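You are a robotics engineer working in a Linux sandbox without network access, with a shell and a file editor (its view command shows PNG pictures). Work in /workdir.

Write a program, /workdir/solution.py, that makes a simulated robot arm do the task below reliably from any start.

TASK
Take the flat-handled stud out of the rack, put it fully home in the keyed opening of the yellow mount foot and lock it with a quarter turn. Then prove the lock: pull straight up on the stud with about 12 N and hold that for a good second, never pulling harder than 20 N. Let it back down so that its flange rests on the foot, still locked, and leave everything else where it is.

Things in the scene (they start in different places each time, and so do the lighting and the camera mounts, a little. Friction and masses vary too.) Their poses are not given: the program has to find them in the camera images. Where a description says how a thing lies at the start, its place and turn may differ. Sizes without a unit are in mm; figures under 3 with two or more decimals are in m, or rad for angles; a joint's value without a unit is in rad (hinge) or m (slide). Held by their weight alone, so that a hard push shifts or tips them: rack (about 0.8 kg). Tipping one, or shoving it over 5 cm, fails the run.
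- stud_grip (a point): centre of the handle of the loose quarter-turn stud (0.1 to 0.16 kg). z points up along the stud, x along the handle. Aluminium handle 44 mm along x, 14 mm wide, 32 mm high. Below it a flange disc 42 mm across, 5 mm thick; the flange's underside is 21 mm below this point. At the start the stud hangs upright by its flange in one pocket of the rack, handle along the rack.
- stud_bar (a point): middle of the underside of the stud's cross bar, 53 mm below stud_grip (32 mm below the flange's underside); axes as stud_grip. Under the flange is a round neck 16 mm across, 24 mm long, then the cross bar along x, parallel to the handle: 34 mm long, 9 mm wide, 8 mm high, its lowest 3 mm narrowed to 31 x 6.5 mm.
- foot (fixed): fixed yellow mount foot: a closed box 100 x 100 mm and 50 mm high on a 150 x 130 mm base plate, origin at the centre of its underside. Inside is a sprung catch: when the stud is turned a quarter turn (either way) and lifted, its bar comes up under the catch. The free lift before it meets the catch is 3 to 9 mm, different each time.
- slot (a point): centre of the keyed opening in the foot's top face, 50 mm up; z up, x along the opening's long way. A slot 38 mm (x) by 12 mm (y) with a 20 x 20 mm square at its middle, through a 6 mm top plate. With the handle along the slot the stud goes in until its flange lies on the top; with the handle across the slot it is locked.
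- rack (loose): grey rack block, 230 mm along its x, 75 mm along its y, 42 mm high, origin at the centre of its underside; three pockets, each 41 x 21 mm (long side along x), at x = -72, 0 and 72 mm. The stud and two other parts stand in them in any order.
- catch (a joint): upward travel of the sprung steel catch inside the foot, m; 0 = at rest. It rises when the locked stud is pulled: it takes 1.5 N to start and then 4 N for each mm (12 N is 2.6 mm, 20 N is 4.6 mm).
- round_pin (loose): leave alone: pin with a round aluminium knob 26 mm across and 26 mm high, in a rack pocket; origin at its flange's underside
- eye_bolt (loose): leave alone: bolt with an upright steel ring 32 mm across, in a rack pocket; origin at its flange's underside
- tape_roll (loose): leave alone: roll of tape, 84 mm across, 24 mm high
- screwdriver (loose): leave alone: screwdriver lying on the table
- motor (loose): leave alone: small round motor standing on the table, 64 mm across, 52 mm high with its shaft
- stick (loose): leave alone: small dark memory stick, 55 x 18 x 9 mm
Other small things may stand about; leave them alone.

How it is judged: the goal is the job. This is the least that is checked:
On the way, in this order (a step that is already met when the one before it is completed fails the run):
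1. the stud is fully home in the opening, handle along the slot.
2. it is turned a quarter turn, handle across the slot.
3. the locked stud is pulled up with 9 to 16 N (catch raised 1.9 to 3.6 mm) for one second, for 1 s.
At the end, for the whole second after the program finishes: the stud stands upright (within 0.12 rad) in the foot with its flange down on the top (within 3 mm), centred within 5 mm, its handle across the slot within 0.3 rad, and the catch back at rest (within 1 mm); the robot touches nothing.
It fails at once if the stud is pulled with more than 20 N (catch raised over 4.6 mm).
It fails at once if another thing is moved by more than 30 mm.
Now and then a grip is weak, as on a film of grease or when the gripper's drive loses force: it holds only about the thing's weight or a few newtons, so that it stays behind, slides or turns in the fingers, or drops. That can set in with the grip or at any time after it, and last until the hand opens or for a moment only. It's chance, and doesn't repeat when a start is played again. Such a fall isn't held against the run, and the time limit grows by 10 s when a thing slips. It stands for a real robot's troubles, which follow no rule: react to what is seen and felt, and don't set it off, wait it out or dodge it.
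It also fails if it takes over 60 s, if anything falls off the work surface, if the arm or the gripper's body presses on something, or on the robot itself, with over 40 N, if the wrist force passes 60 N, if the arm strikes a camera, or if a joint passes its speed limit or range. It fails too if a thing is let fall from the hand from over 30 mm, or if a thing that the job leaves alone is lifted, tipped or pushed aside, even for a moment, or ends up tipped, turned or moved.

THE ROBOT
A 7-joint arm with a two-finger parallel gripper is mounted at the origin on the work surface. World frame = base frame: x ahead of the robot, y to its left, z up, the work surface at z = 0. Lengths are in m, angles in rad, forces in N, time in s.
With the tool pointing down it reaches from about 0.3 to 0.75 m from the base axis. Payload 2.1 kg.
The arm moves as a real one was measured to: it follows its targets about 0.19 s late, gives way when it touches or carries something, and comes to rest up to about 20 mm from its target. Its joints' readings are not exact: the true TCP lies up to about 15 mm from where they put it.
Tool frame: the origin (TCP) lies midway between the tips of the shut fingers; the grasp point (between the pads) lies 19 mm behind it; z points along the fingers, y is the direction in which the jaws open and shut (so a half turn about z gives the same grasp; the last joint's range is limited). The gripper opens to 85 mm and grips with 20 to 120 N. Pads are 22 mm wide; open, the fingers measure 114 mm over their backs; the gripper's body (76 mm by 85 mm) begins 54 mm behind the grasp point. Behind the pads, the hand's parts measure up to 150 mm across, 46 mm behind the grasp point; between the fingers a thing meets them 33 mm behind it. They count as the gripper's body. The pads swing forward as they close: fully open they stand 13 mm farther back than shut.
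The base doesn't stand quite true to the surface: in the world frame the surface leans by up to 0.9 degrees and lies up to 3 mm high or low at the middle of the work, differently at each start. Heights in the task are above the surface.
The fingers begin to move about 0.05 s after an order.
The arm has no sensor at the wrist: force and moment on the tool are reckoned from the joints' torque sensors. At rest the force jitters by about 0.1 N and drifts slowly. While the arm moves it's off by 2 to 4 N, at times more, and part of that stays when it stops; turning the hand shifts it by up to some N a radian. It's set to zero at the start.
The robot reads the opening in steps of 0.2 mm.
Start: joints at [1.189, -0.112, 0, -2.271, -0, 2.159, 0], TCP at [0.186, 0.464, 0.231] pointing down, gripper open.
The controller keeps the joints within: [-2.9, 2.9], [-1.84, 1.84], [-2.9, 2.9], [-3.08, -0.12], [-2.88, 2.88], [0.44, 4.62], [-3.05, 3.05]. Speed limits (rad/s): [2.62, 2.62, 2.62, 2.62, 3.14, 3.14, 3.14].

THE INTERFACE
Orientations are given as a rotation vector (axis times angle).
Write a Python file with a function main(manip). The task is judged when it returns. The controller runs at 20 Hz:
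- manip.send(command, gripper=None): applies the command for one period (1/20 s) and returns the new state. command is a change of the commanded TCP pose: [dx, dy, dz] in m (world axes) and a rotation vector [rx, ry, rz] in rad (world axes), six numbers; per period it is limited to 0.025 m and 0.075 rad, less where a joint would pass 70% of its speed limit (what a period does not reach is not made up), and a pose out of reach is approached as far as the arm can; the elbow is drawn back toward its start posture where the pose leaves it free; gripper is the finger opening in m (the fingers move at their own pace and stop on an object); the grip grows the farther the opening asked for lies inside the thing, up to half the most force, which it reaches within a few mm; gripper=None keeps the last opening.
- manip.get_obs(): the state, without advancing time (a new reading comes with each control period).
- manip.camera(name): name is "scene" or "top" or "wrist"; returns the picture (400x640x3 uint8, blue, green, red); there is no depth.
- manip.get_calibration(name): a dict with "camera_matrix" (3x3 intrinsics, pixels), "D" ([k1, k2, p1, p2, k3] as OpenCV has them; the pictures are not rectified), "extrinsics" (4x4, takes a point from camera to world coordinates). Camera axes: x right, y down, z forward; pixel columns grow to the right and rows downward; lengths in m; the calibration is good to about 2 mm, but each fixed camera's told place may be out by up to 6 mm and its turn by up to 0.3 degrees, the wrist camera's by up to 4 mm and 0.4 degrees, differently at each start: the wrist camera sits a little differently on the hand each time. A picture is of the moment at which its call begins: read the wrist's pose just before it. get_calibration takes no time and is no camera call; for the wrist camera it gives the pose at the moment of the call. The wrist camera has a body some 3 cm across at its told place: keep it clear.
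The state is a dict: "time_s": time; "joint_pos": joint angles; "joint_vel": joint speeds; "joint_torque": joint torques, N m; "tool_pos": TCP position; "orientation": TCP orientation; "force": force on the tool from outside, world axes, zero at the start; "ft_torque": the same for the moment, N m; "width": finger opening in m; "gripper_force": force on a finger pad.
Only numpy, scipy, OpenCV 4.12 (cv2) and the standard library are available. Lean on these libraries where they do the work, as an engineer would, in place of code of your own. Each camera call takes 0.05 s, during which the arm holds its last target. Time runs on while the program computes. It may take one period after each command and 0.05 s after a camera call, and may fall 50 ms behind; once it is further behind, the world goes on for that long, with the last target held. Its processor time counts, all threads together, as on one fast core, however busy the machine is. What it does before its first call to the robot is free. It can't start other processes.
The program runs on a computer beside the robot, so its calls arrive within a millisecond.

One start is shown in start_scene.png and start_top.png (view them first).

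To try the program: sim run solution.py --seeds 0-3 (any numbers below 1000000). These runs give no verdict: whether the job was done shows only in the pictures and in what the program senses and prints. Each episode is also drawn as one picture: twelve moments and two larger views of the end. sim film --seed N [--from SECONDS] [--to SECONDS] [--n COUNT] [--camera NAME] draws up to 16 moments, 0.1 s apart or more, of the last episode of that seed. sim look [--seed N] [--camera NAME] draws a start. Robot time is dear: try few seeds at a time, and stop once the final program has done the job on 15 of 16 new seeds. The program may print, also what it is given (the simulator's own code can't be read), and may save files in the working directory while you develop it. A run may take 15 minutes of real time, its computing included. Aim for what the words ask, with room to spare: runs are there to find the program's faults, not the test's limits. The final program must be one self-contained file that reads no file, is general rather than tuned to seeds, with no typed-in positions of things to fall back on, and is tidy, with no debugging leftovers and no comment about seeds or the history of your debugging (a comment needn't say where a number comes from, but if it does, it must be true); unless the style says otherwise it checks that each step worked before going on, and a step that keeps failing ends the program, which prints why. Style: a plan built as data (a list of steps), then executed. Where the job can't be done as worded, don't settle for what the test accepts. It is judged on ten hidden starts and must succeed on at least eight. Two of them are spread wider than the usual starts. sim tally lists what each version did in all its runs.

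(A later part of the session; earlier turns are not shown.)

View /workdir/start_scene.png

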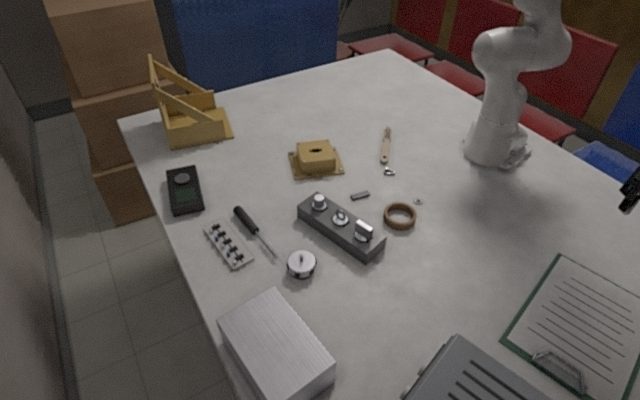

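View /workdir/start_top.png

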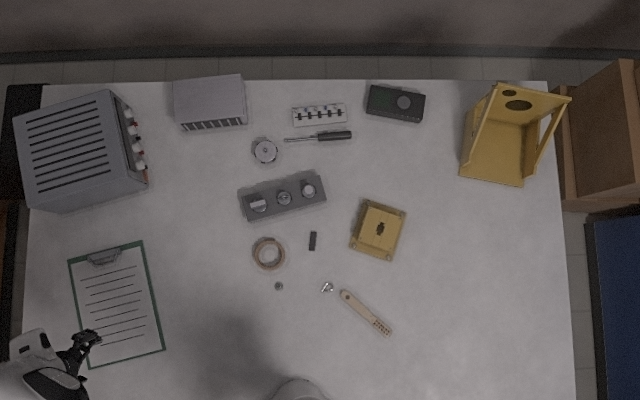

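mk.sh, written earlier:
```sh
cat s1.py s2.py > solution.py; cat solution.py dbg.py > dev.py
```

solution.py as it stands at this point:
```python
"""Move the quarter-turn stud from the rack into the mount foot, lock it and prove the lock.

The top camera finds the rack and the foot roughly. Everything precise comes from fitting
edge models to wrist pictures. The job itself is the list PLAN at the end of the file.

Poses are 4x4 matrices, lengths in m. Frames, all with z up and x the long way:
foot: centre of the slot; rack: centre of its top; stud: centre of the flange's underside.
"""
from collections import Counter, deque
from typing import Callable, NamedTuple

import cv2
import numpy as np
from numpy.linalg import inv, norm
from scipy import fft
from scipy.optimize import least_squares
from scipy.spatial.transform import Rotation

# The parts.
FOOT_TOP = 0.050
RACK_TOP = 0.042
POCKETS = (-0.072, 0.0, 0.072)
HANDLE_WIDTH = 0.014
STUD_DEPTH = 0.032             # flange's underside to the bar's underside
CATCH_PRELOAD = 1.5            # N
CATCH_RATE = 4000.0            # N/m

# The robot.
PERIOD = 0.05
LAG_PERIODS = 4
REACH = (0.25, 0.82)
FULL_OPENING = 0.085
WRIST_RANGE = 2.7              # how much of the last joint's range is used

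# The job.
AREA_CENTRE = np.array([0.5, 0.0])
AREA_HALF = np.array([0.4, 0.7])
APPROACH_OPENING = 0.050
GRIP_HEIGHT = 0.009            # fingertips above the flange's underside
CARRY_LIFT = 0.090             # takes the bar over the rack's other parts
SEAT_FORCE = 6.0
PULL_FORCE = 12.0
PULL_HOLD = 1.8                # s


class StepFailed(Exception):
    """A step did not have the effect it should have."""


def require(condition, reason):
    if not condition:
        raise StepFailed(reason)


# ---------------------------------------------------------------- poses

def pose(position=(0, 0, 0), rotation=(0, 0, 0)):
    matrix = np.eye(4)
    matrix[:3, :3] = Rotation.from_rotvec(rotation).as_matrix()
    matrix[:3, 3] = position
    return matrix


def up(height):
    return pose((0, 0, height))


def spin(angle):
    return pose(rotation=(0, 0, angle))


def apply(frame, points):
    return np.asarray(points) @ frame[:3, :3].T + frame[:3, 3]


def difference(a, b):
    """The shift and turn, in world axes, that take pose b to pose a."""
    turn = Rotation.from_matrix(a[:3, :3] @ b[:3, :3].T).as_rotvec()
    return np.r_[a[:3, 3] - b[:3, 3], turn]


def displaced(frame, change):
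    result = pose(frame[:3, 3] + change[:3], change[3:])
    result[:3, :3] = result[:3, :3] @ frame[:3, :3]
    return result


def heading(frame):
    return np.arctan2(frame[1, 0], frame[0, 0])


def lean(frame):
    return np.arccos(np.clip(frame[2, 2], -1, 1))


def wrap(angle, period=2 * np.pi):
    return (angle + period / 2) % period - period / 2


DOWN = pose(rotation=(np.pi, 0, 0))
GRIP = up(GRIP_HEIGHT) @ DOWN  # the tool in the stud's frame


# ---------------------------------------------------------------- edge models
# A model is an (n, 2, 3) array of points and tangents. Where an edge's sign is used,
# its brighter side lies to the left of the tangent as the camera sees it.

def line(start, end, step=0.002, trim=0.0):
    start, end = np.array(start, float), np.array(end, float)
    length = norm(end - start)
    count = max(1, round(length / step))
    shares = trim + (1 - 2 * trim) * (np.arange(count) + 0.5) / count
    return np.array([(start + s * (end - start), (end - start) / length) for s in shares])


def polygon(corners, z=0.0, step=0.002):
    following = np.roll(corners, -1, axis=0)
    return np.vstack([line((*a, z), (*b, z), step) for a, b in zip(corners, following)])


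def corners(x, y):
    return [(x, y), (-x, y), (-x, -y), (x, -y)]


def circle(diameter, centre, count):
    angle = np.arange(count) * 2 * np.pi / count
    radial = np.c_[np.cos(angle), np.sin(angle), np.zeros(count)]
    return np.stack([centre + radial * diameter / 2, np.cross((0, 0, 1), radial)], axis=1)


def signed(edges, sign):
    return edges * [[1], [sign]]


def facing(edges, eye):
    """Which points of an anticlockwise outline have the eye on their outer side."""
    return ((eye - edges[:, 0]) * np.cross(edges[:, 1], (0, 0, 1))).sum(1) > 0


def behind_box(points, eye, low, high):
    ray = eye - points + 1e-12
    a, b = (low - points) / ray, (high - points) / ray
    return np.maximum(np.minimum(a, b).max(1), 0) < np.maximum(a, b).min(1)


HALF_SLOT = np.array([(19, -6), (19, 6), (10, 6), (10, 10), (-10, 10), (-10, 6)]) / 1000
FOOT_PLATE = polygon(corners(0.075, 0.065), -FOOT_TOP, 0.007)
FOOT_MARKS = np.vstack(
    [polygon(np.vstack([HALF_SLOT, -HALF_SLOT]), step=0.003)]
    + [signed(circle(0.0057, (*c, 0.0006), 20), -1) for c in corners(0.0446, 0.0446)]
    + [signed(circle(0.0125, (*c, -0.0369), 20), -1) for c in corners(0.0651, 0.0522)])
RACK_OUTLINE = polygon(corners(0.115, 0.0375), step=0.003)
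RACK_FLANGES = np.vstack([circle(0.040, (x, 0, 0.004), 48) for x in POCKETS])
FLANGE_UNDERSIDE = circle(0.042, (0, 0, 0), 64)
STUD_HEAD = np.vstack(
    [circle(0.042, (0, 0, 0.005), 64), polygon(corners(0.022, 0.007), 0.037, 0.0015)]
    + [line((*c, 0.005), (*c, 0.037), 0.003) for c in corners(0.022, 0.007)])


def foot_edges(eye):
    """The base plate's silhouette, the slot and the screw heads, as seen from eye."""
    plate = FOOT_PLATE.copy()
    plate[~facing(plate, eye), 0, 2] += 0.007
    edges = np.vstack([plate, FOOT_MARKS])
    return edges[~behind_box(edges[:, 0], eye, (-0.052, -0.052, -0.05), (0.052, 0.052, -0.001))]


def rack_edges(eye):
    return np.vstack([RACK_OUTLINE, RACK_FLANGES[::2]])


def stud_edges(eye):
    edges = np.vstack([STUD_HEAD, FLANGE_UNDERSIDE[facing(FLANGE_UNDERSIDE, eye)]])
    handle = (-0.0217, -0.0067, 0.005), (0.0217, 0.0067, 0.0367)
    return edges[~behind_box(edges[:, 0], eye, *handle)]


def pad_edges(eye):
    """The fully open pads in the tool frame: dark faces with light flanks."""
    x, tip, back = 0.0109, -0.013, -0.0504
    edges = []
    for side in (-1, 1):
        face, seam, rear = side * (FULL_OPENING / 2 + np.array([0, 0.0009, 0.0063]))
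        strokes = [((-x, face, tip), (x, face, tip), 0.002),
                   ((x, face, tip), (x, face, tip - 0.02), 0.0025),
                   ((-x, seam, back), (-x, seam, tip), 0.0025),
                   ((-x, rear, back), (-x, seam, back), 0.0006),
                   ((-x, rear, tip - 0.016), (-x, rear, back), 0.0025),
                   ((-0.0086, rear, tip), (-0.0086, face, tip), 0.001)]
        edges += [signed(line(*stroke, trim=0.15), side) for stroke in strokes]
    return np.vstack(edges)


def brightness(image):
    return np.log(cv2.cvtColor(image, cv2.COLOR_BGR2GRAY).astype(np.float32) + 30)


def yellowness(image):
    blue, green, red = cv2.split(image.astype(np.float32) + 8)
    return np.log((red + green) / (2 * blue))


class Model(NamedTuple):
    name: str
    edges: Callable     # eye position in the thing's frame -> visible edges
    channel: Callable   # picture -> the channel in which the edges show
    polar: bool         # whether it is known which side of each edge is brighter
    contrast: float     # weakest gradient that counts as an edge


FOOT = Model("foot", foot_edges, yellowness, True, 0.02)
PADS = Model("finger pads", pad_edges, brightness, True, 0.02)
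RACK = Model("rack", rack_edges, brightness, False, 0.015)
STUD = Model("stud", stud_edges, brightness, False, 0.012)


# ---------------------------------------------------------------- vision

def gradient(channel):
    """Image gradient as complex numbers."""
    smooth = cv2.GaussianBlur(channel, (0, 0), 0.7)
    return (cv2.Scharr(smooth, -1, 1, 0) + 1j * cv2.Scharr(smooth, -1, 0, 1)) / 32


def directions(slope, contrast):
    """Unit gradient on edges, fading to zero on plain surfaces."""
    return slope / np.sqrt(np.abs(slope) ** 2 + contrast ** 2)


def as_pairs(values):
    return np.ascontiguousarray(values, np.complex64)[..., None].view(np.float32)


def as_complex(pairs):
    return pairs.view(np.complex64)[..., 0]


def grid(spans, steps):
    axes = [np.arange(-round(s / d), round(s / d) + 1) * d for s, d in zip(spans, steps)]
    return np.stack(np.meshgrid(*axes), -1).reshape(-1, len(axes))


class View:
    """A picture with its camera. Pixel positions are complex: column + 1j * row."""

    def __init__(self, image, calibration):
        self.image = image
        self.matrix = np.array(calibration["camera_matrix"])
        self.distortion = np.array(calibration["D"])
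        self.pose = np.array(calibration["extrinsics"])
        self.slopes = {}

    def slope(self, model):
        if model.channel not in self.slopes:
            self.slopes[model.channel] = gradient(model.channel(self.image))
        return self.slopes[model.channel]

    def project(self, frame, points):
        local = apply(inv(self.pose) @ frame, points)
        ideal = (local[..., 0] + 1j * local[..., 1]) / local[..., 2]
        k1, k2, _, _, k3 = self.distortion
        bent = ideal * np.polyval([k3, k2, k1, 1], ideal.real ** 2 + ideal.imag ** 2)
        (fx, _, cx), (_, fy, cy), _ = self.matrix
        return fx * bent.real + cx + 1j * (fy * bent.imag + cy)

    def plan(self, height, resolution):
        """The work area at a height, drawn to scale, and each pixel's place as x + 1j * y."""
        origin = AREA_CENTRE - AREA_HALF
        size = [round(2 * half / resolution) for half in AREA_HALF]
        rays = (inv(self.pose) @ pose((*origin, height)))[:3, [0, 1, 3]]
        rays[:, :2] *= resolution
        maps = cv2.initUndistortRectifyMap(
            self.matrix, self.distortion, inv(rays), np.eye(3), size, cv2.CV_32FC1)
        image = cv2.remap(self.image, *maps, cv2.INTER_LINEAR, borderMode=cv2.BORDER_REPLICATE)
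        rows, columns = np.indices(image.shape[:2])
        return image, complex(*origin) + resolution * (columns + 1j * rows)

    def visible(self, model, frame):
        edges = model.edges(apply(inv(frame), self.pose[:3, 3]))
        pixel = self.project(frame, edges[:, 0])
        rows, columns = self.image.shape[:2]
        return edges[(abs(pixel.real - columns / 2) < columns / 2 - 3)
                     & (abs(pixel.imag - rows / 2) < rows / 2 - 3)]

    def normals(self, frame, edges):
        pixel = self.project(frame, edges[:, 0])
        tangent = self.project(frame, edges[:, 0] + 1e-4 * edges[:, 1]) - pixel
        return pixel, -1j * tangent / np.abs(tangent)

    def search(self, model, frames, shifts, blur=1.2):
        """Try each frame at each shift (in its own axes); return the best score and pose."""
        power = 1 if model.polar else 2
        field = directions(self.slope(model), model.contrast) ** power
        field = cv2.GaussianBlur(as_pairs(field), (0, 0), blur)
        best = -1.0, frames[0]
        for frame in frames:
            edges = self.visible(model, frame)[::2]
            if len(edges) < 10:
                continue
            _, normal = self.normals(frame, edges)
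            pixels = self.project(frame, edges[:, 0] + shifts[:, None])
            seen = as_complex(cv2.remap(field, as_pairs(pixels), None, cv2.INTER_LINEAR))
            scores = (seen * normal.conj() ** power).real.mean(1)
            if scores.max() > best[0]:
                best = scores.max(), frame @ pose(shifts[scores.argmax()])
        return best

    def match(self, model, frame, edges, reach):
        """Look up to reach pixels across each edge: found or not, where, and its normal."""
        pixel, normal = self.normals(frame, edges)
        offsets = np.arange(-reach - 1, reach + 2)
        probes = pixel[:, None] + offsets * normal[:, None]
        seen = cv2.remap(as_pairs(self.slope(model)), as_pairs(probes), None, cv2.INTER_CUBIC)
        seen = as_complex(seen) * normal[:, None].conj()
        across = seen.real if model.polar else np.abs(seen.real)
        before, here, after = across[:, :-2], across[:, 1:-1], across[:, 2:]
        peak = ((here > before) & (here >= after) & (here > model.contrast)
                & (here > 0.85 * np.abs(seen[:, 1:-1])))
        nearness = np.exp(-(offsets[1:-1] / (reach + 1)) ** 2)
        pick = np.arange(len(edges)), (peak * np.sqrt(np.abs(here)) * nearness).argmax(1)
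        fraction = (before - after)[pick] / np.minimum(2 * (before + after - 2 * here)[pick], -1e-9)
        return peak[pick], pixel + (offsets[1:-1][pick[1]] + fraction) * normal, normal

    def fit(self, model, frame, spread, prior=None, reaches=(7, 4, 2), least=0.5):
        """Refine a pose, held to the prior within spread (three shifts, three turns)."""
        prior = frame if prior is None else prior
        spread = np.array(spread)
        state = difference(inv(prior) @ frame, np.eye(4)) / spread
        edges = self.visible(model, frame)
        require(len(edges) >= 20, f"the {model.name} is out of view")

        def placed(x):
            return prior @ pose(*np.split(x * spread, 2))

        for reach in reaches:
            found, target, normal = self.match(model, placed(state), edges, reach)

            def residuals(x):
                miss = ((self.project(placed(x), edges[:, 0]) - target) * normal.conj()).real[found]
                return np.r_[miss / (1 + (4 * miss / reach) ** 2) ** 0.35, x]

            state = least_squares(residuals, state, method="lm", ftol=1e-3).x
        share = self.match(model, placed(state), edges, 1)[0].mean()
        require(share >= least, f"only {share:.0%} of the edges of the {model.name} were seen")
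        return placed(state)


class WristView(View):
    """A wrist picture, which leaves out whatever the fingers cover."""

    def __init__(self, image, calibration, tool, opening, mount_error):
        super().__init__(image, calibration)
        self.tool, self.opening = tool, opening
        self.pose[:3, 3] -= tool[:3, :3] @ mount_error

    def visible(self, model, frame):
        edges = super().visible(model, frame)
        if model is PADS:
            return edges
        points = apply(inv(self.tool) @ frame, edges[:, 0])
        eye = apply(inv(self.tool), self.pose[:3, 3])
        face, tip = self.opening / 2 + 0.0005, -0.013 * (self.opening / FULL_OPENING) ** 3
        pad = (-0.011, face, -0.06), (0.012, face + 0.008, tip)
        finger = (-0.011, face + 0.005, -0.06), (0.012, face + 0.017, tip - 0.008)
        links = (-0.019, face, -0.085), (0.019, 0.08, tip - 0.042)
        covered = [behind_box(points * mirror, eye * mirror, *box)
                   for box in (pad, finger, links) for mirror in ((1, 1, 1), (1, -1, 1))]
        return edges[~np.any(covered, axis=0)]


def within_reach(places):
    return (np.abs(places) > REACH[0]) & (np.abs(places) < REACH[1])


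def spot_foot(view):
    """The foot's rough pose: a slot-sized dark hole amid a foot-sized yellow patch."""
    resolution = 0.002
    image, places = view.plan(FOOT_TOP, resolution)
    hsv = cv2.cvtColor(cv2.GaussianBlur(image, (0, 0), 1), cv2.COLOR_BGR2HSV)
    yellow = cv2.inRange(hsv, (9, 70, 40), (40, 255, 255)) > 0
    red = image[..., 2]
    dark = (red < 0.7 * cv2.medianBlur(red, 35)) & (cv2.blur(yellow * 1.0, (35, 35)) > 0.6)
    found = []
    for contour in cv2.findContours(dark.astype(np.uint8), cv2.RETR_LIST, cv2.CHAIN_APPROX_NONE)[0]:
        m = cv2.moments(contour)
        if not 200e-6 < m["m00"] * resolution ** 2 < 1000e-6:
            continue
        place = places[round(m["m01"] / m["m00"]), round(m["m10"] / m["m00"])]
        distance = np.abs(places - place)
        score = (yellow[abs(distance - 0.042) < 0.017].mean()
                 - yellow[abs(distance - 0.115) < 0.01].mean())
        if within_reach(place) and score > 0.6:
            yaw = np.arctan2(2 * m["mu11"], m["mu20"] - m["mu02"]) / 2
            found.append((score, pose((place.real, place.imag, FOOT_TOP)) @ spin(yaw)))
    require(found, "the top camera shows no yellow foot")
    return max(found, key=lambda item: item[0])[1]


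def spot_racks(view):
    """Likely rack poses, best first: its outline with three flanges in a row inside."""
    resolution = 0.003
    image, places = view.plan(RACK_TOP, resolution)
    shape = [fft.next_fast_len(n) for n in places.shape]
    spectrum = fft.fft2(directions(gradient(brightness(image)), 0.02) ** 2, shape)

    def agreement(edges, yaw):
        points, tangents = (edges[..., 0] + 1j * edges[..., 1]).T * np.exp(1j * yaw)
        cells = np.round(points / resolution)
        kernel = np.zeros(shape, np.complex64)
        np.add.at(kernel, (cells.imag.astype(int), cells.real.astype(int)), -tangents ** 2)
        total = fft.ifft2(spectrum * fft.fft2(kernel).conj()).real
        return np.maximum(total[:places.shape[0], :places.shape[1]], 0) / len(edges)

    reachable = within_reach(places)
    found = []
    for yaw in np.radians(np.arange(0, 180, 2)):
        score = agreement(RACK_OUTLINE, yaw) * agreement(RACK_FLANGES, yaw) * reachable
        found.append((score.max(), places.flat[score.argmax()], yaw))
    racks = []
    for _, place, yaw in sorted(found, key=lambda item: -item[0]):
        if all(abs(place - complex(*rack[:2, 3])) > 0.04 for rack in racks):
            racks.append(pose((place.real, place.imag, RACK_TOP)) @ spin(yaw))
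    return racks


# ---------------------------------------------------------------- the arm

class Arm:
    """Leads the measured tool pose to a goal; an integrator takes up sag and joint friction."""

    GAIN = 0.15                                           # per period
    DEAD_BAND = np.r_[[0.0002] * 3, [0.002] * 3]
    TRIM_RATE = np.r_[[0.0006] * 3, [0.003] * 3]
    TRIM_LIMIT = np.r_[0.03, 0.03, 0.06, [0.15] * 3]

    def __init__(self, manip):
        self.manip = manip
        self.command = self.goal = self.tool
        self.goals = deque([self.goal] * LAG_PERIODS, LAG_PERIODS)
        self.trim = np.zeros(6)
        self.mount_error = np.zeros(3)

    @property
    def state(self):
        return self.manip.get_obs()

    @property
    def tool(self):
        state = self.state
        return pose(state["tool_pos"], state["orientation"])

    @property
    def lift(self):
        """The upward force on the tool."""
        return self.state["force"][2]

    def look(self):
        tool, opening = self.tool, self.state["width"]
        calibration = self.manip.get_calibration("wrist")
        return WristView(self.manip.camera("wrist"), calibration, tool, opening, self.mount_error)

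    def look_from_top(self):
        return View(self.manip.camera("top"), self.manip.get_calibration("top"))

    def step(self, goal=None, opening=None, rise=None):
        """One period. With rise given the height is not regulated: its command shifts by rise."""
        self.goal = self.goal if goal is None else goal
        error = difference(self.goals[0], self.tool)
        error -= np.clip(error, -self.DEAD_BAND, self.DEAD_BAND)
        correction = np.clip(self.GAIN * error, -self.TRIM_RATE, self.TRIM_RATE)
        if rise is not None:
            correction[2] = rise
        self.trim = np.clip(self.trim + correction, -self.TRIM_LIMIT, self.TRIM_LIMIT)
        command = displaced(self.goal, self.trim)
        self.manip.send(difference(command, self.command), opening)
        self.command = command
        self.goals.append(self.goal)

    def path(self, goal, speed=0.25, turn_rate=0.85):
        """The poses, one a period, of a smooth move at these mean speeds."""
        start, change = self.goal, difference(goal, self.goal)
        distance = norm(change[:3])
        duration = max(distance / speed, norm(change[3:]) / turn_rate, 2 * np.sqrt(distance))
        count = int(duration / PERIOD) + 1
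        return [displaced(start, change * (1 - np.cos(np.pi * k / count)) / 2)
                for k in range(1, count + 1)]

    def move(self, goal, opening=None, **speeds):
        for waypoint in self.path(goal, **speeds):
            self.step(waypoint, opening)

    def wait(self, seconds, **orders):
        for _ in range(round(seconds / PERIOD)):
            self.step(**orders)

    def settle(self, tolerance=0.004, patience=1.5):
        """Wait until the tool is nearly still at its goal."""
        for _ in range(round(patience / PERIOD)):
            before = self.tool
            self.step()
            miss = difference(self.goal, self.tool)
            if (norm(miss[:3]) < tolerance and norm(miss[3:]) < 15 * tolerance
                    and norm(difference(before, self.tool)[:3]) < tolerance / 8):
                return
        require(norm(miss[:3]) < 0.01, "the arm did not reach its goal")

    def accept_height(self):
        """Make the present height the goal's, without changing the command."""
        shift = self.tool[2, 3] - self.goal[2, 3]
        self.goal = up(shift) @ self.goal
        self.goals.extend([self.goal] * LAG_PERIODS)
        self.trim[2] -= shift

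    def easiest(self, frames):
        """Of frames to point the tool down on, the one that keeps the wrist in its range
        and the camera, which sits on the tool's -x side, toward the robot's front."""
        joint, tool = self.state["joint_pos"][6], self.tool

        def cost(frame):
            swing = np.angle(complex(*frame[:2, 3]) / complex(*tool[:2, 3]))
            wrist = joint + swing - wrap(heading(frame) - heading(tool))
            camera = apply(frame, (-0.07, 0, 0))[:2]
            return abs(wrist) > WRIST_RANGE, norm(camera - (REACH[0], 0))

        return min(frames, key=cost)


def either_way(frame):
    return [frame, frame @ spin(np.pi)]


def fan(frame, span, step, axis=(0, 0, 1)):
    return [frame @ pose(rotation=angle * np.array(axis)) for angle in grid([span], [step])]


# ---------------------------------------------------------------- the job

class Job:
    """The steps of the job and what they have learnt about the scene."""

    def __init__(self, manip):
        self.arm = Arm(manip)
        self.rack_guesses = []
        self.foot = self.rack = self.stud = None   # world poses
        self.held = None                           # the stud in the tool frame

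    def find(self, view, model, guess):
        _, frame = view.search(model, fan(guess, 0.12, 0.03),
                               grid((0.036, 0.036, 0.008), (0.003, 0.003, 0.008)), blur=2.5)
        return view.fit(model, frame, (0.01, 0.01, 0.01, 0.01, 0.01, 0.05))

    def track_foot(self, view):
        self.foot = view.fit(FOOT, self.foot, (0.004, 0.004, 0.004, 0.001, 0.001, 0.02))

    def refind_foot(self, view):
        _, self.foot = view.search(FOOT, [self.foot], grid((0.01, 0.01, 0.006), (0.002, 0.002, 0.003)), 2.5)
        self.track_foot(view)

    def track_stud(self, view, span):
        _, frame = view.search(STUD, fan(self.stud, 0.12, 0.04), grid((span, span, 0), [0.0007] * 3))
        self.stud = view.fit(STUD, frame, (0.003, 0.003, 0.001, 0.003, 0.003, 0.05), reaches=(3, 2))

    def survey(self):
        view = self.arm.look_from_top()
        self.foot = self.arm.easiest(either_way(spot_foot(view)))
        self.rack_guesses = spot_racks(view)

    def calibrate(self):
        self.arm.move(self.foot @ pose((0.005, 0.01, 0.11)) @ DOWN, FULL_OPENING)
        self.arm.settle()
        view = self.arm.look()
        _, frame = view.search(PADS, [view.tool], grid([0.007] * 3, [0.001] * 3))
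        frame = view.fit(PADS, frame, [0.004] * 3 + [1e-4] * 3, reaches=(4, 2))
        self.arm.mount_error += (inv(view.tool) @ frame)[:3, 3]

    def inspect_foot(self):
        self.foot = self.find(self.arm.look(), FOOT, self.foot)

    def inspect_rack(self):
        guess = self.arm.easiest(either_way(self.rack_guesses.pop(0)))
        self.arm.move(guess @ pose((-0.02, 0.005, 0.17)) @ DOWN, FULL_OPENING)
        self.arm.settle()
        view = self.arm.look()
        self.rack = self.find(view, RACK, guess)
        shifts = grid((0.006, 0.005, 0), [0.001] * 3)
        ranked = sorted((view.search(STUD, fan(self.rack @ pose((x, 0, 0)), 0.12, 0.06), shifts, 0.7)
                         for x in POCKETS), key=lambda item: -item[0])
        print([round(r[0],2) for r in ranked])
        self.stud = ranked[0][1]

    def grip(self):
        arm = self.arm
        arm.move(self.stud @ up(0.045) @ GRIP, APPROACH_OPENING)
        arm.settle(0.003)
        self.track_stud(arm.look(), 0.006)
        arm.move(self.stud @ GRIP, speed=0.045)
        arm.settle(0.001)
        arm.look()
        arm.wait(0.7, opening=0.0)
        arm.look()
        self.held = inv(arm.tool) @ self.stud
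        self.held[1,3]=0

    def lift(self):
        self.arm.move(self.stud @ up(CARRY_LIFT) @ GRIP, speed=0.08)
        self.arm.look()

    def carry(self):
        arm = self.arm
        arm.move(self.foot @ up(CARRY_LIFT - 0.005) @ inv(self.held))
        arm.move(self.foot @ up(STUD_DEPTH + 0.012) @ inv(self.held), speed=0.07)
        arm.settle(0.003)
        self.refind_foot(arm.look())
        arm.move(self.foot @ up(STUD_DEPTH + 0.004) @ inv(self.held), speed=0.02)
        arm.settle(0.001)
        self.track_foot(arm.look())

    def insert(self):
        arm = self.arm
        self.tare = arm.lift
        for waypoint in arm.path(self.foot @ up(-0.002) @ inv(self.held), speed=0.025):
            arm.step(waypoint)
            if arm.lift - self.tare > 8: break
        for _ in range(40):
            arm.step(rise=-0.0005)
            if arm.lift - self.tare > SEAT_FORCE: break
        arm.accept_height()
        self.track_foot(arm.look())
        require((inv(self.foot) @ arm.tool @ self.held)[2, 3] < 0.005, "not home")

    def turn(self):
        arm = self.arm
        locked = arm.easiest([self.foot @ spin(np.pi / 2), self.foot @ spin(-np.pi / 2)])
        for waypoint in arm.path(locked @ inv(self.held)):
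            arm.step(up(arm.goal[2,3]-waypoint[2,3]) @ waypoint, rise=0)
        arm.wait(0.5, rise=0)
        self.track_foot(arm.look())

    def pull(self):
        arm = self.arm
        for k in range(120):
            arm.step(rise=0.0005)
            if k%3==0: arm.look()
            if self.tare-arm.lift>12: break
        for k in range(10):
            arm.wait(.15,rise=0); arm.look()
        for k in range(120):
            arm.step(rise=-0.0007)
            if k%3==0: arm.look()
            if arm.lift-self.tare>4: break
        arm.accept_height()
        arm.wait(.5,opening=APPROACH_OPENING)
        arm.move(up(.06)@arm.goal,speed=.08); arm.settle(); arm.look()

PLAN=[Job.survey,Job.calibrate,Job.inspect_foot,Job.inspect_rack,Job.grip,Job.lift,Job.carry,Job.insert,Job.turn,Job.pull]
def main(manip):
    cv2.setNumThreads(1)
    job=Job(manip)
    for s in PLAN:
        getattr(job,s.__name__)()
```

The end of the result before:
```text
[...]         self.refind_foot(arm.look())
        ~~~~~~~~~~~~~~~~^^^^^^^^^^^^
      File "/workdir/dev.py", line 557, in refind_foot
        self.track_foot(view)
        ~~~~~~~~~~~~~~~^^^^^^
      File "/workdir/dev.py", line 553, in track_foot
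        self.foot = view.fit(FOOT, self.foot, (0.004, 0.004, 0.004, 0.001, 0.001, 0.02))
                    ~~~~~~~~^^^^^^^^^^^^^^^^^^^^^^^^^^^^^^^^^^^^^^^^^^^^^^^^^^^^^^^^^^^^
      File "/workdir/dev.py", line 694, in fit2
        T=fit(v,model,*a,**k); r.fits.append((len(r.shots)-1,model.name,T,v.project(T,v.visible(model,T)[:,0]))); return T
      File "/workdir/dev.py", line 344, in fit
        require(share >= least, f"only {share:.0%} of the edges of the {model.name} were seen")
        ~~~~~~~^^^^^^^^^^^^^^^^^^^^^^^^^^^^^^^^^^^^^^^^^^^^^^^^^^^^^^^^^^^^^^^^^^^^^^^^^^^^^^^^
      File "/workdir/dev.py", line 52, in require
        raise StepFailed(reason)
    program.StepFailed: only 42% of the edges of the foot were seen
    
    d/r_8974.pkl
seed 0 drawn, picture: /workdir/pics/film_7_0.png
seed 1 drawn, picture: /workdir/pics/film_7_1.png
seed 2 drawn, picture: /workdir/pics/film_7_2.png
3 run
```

```bash
cd /workdir; python3 - <<'E'
s=open('s1.py').read()
a=s.index("            def residuals(x):"); b=s.index("        share = self.match")
s=s[:a]+'''            def residuals(change):
                x = state + change
                miss = ((self.project(placed(x), edges[:, 0]) - target) * normal.conj()).real[found]
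                discount = (1 + (3 * miss / reach) ** 2) ** 0.4   # for wrongly matched edges
                return np.r_[miss / discount, x]

            state = state + least_squares(residuals, np.zeros(6), method="lm", ftol=1e-3).x
'''+s[b:]
open('s1.py','w').write(s)
E
sh mk.sh; cat > rp.py <<'E'
from dev import *
import glob,time
def mkview(s,mount=None): o=s['o']; return WristView(s['im'],s['cal'],pose(o['tool_pos'],o['orientation']),o['width'],s['mount'] if mount is None else mount)
def share(v,M,T): return round(v.match(M,T,v.visible(M,T),1)[0].mean(),2)
OUT=[]
def draw(v,*pairs,k=1.5,box=(40,560,280,760),txt=''):
    im=cv2.resize(v.image,None,fx=k,fy=k,interpolation=cv2.INTER_CUBIC)
    for M,T in pairs:
        for p in v.project(T,v.visible(M,T)[:,0]): cv2.circle(im,(round((p.real+.5)*k-.5),round((p.imag+.5)*k-.5)),1,(0,0,255),-1)
    im=im[box[0]:box[1],box[2]:box[3]].copy(); cv2.putText(im,txt,(5,15),0,.5,(255,0,0)); OUT.append(im)
def save(n=4):
    o=OUT
    while len(o)%n: o.append(o[0]*0)
    cv2.imwrite('m.png',np.vstack([np.hstack(o[i:i+n]) for i in range(0,len(o),n)]))
E
cat > t5.py <<'E'
from rp import *
for f in sorted(glob.glob('d/r_*')):
    log,S,fits=pickle.load(open(f,'rb')); print(f)
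    j=Job.__new__(Job)
    v=mkview(S[1]); T=v.fit(PADS,fits[0][2],[.004]*3+[1e-4]*3,reaches=(4,2)); m=(inv(v.tool)@T)[:3,3]; print(m*1e3,share(v,PADS,T))
    v=mkview(S[2],m); j.foot=j.find(v,FOOT,S[2]['foot']); print('foot',show(j.foot),share(v,FOOT,j.foot))
    v=mkview(S[3],m); j.rack=j.find(v,RACK,S[4]['rack']); print('rack',show(j.rack),share(v,RACK,j.rack))
    j.stud=j.rack@inv(S[4]['rack'])@S[4]['stud']; print(show(j.stud))
    for i in(4,5):
        v=mkview(S[i],m); j.track_stud(v,.005); print('stud',show(j.stud),share(v,STUD,j.stud),show(GRIP@inv(v.tool)@j.stud))
    draw(v,(STUD,j.stud),k=2.2,box=(330,830,590,1050))
    held=inv(v.tool)@j.stud; held[1,3]=0
    for i in range(6,len(S)):
        v=mkview(S[i],m); t=time.time(); T=v.fit(STUD,v.tool@held,(.002,.0005,.001,.003,.02,.003),reaches=(4,2),least=0); print(S[i]['tag'],'held',show(GRIP@inv(v.tool)@T),share(v,STUD,T),round(time.time()-t,3))
        if i>=8:
            try: j.refind_foot(v); print('foot',show(j.foot),share(v,FOOT,j.foot))
            except StepFailed as e: print(e)
        if i<9: draw(v,*[(STUD,T)][:i!=7],k=2.2,box=(330,830,590,1050))
save()
E
python3 t5.py
```

View /workdir/m.png

```text
d/r_5086.pkl
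[ 0.4  0.7 -2.7] 0.79
foot [512.5 179.9  56.7   0.2  -0.2 -28.3] 0.86
rack [ 548.9 -242.2   48.4    0.0   -1.0  -68.7] 0.91
[ 549.8 -241.8   48.4    0.0   -1.0  -68.7]
stud [ 549.2 -242.2   46.8    0.0   -1.0  -63.6] 0.66 [  0.6  -0.6 -48.6  -0.4  -1.2   3.7]
stud [ 549.4 -241.5   46.0    0.2   -1.1  -69.8] 0.7 [-0.5 -0.3 -3.7 -0.1 -0.7 -4.2]
grip held [-0.4 -0.1 -4.0 -0.1 -0.7 -4.2] 0.65 0.011
lift held [-0.9  0.0 -3.7 -0.1 -0.4 -4.3] 0.63 0.015
carry held [-0.2  0.2 -3.7 -0.1 -1.2 -4.2] 0.5 0.018
foot [512.1 180.6  56.6   0.2  -0.2 -28.3] 0.87
carry held [-0.4  0.1 -3.5 -0.1 -1.1 -4.2] 0.53 0.014
foot [512.0 180.6  56.6   0.2  -0.2 -28.3] 0.82
insert held [-0.7  0.1 -3.5 -0.1 -0.7 -4.2] 0.55 0.011
foot [511.6 181.1  56.6   0.2  -0.1 -28.2] 0.86
d/r_8273.pkl
[-0.2  4.8 -2.4] 0.93
foot [ 547.5 -240.3   52.5   -0.9    0.6   25.0] 0.89
rack [589.6 155.7  45.0  -0.1   1.0  95.7] 0.82
[595.7  86.0  46.1  -0.2   0.9  92.3]
stud [595.3  83.5  45.3  -0.1   1.0 100.0] 0.64 [ -0.4   1.3 -50.4   0.1   1.0   7.4]
stud [594.9  83.6  44.6  -0.1   1.1  96.1] 0.57 [ 1.2  2.6 -4.8  0.4  1.2  1.2]
grip held [ 1.5 -0.1 -5.1  0.5  0.7  1.2] 0.77 0.011
lift held [ 1.5 -0.1 -5.6  0.5  0.8  1.1] 0.61 0.011
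carry held [ 1.4 -0.0 -5.7  0.5  1.6  1.1] 0.7 0.011
foot [ 547.1 -239.2   53.2   -0.9    0.6   25.1] 0.84
d/r_8974.pkl
[ 1.4  1.7 -1.7] 0.94
foot [475.7  57.3  50.4   0.5  -0.3 -24.3] 0.92
rack [ 614.9 -268.6   42.6    0.3    0.2 -107.1] 0.89
[ 594.4 -335.5   42.3    0.3    0.2 -107.1]
stud [ 593.9 -335.1   41.1    0.4    0.2 -101.5] 0.76 [  0.2  -3.4 -47.2  -0.7  -0.2   5.7]
stud [ 593.7 -334.5   40.5    0.5    0.1 -106.1] 0.73 [-1.9 -3.2 -0.0  0.4 -0.0 -3.3]
grip held [-2.2  0.2 -0.3  0.4 -0.7 -3.2] 0.66 0.012
lift held [-2.2  0.2 -0.4  0.4 -0.5 -3.3] 0.58 0.012
carry held [-1.8 -0.2 -0.5  0.4  0.5 -3.2] 0.56 0.015
foot [475.3  57.6  50.9   0.5  -0.3 -24.2] 0.83
```

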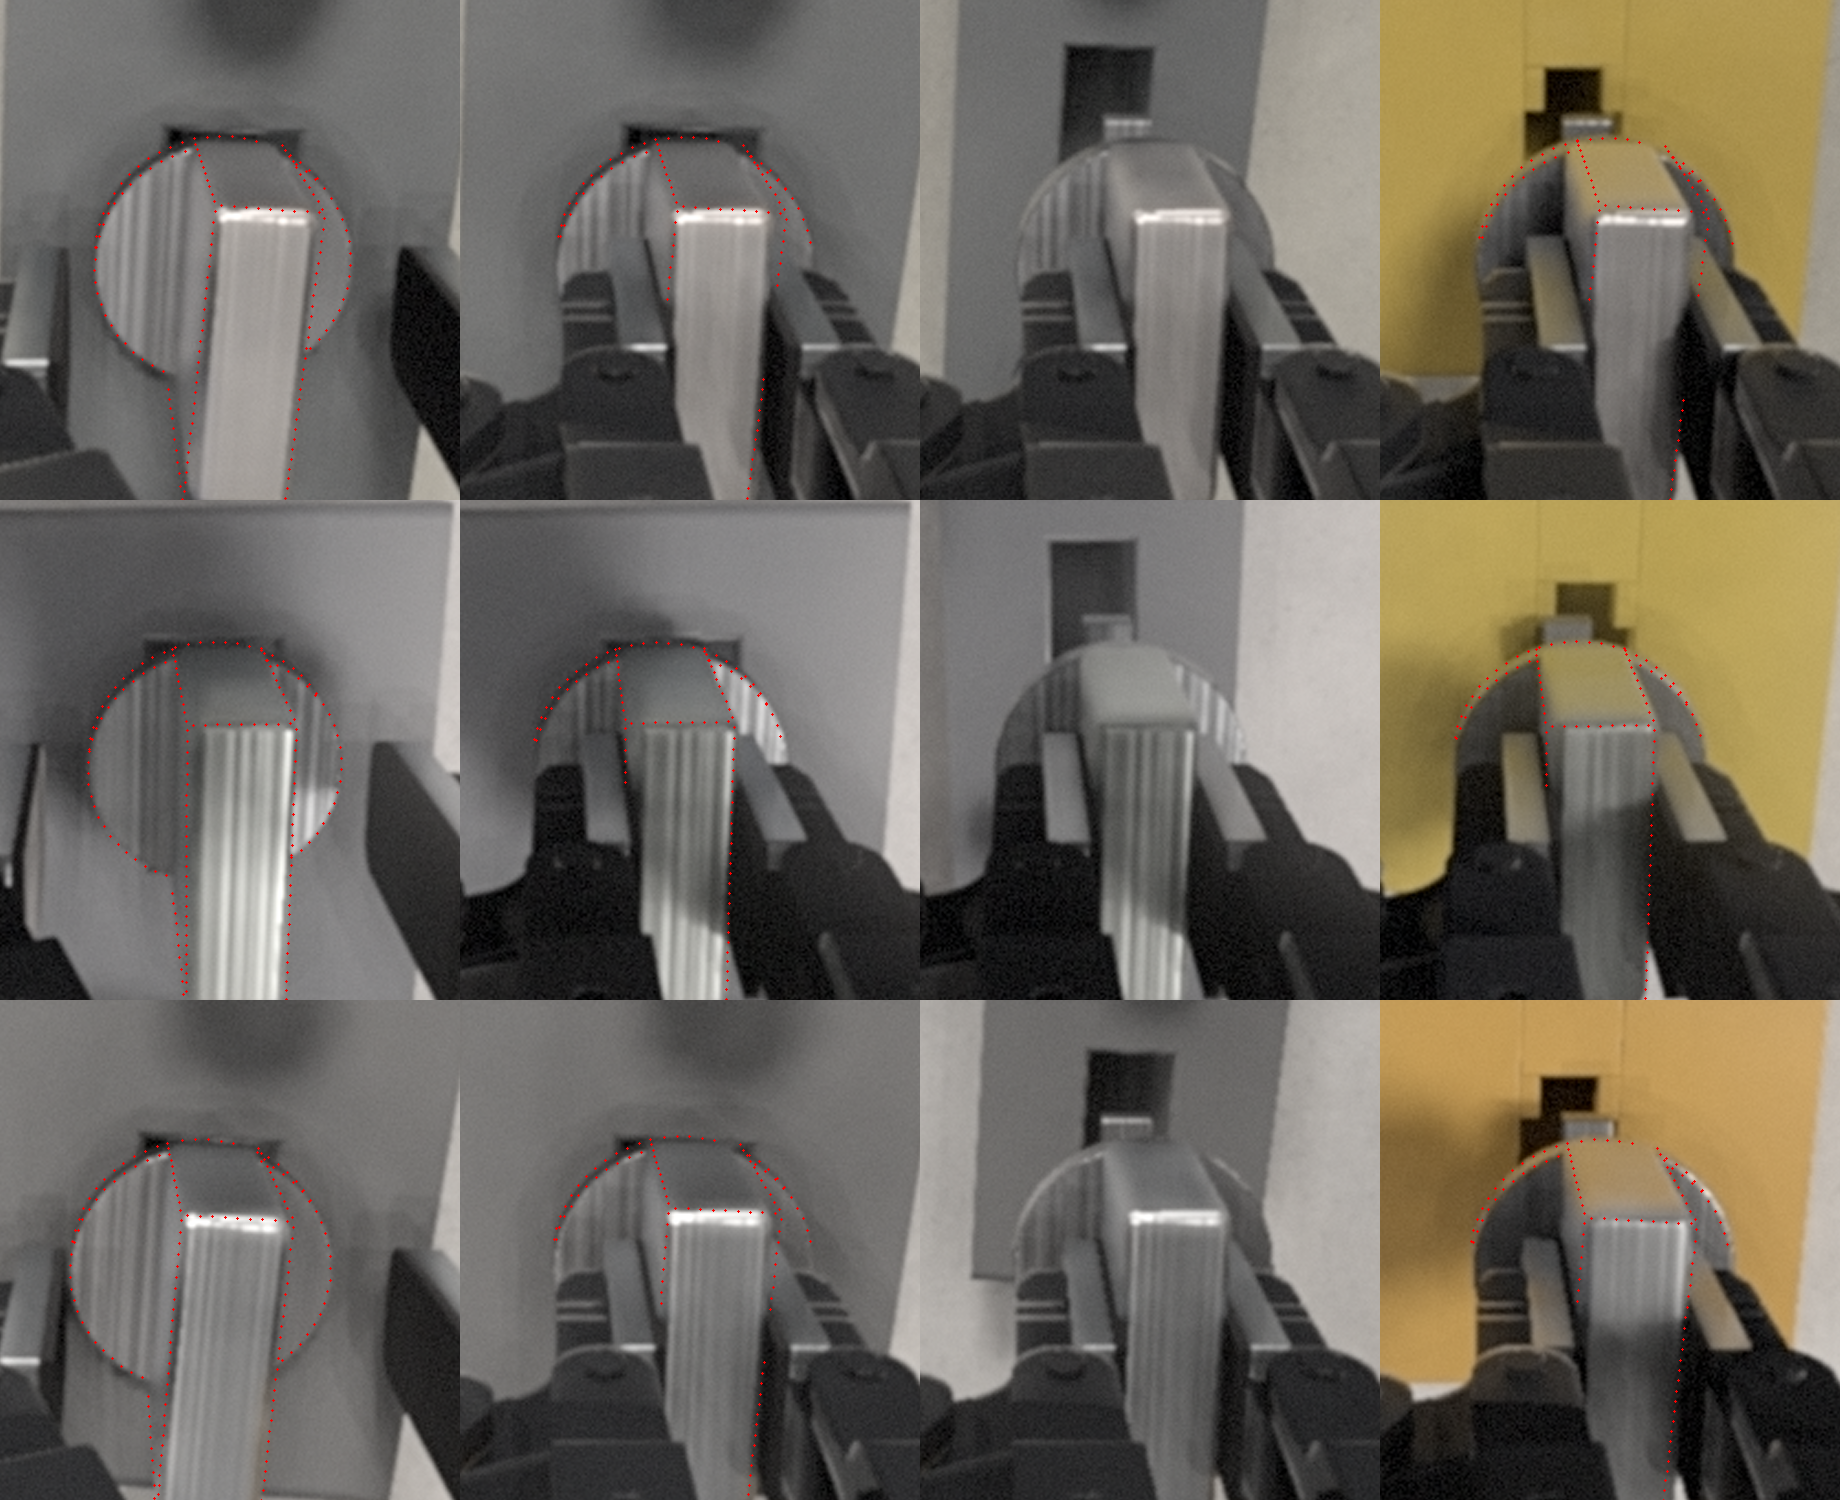

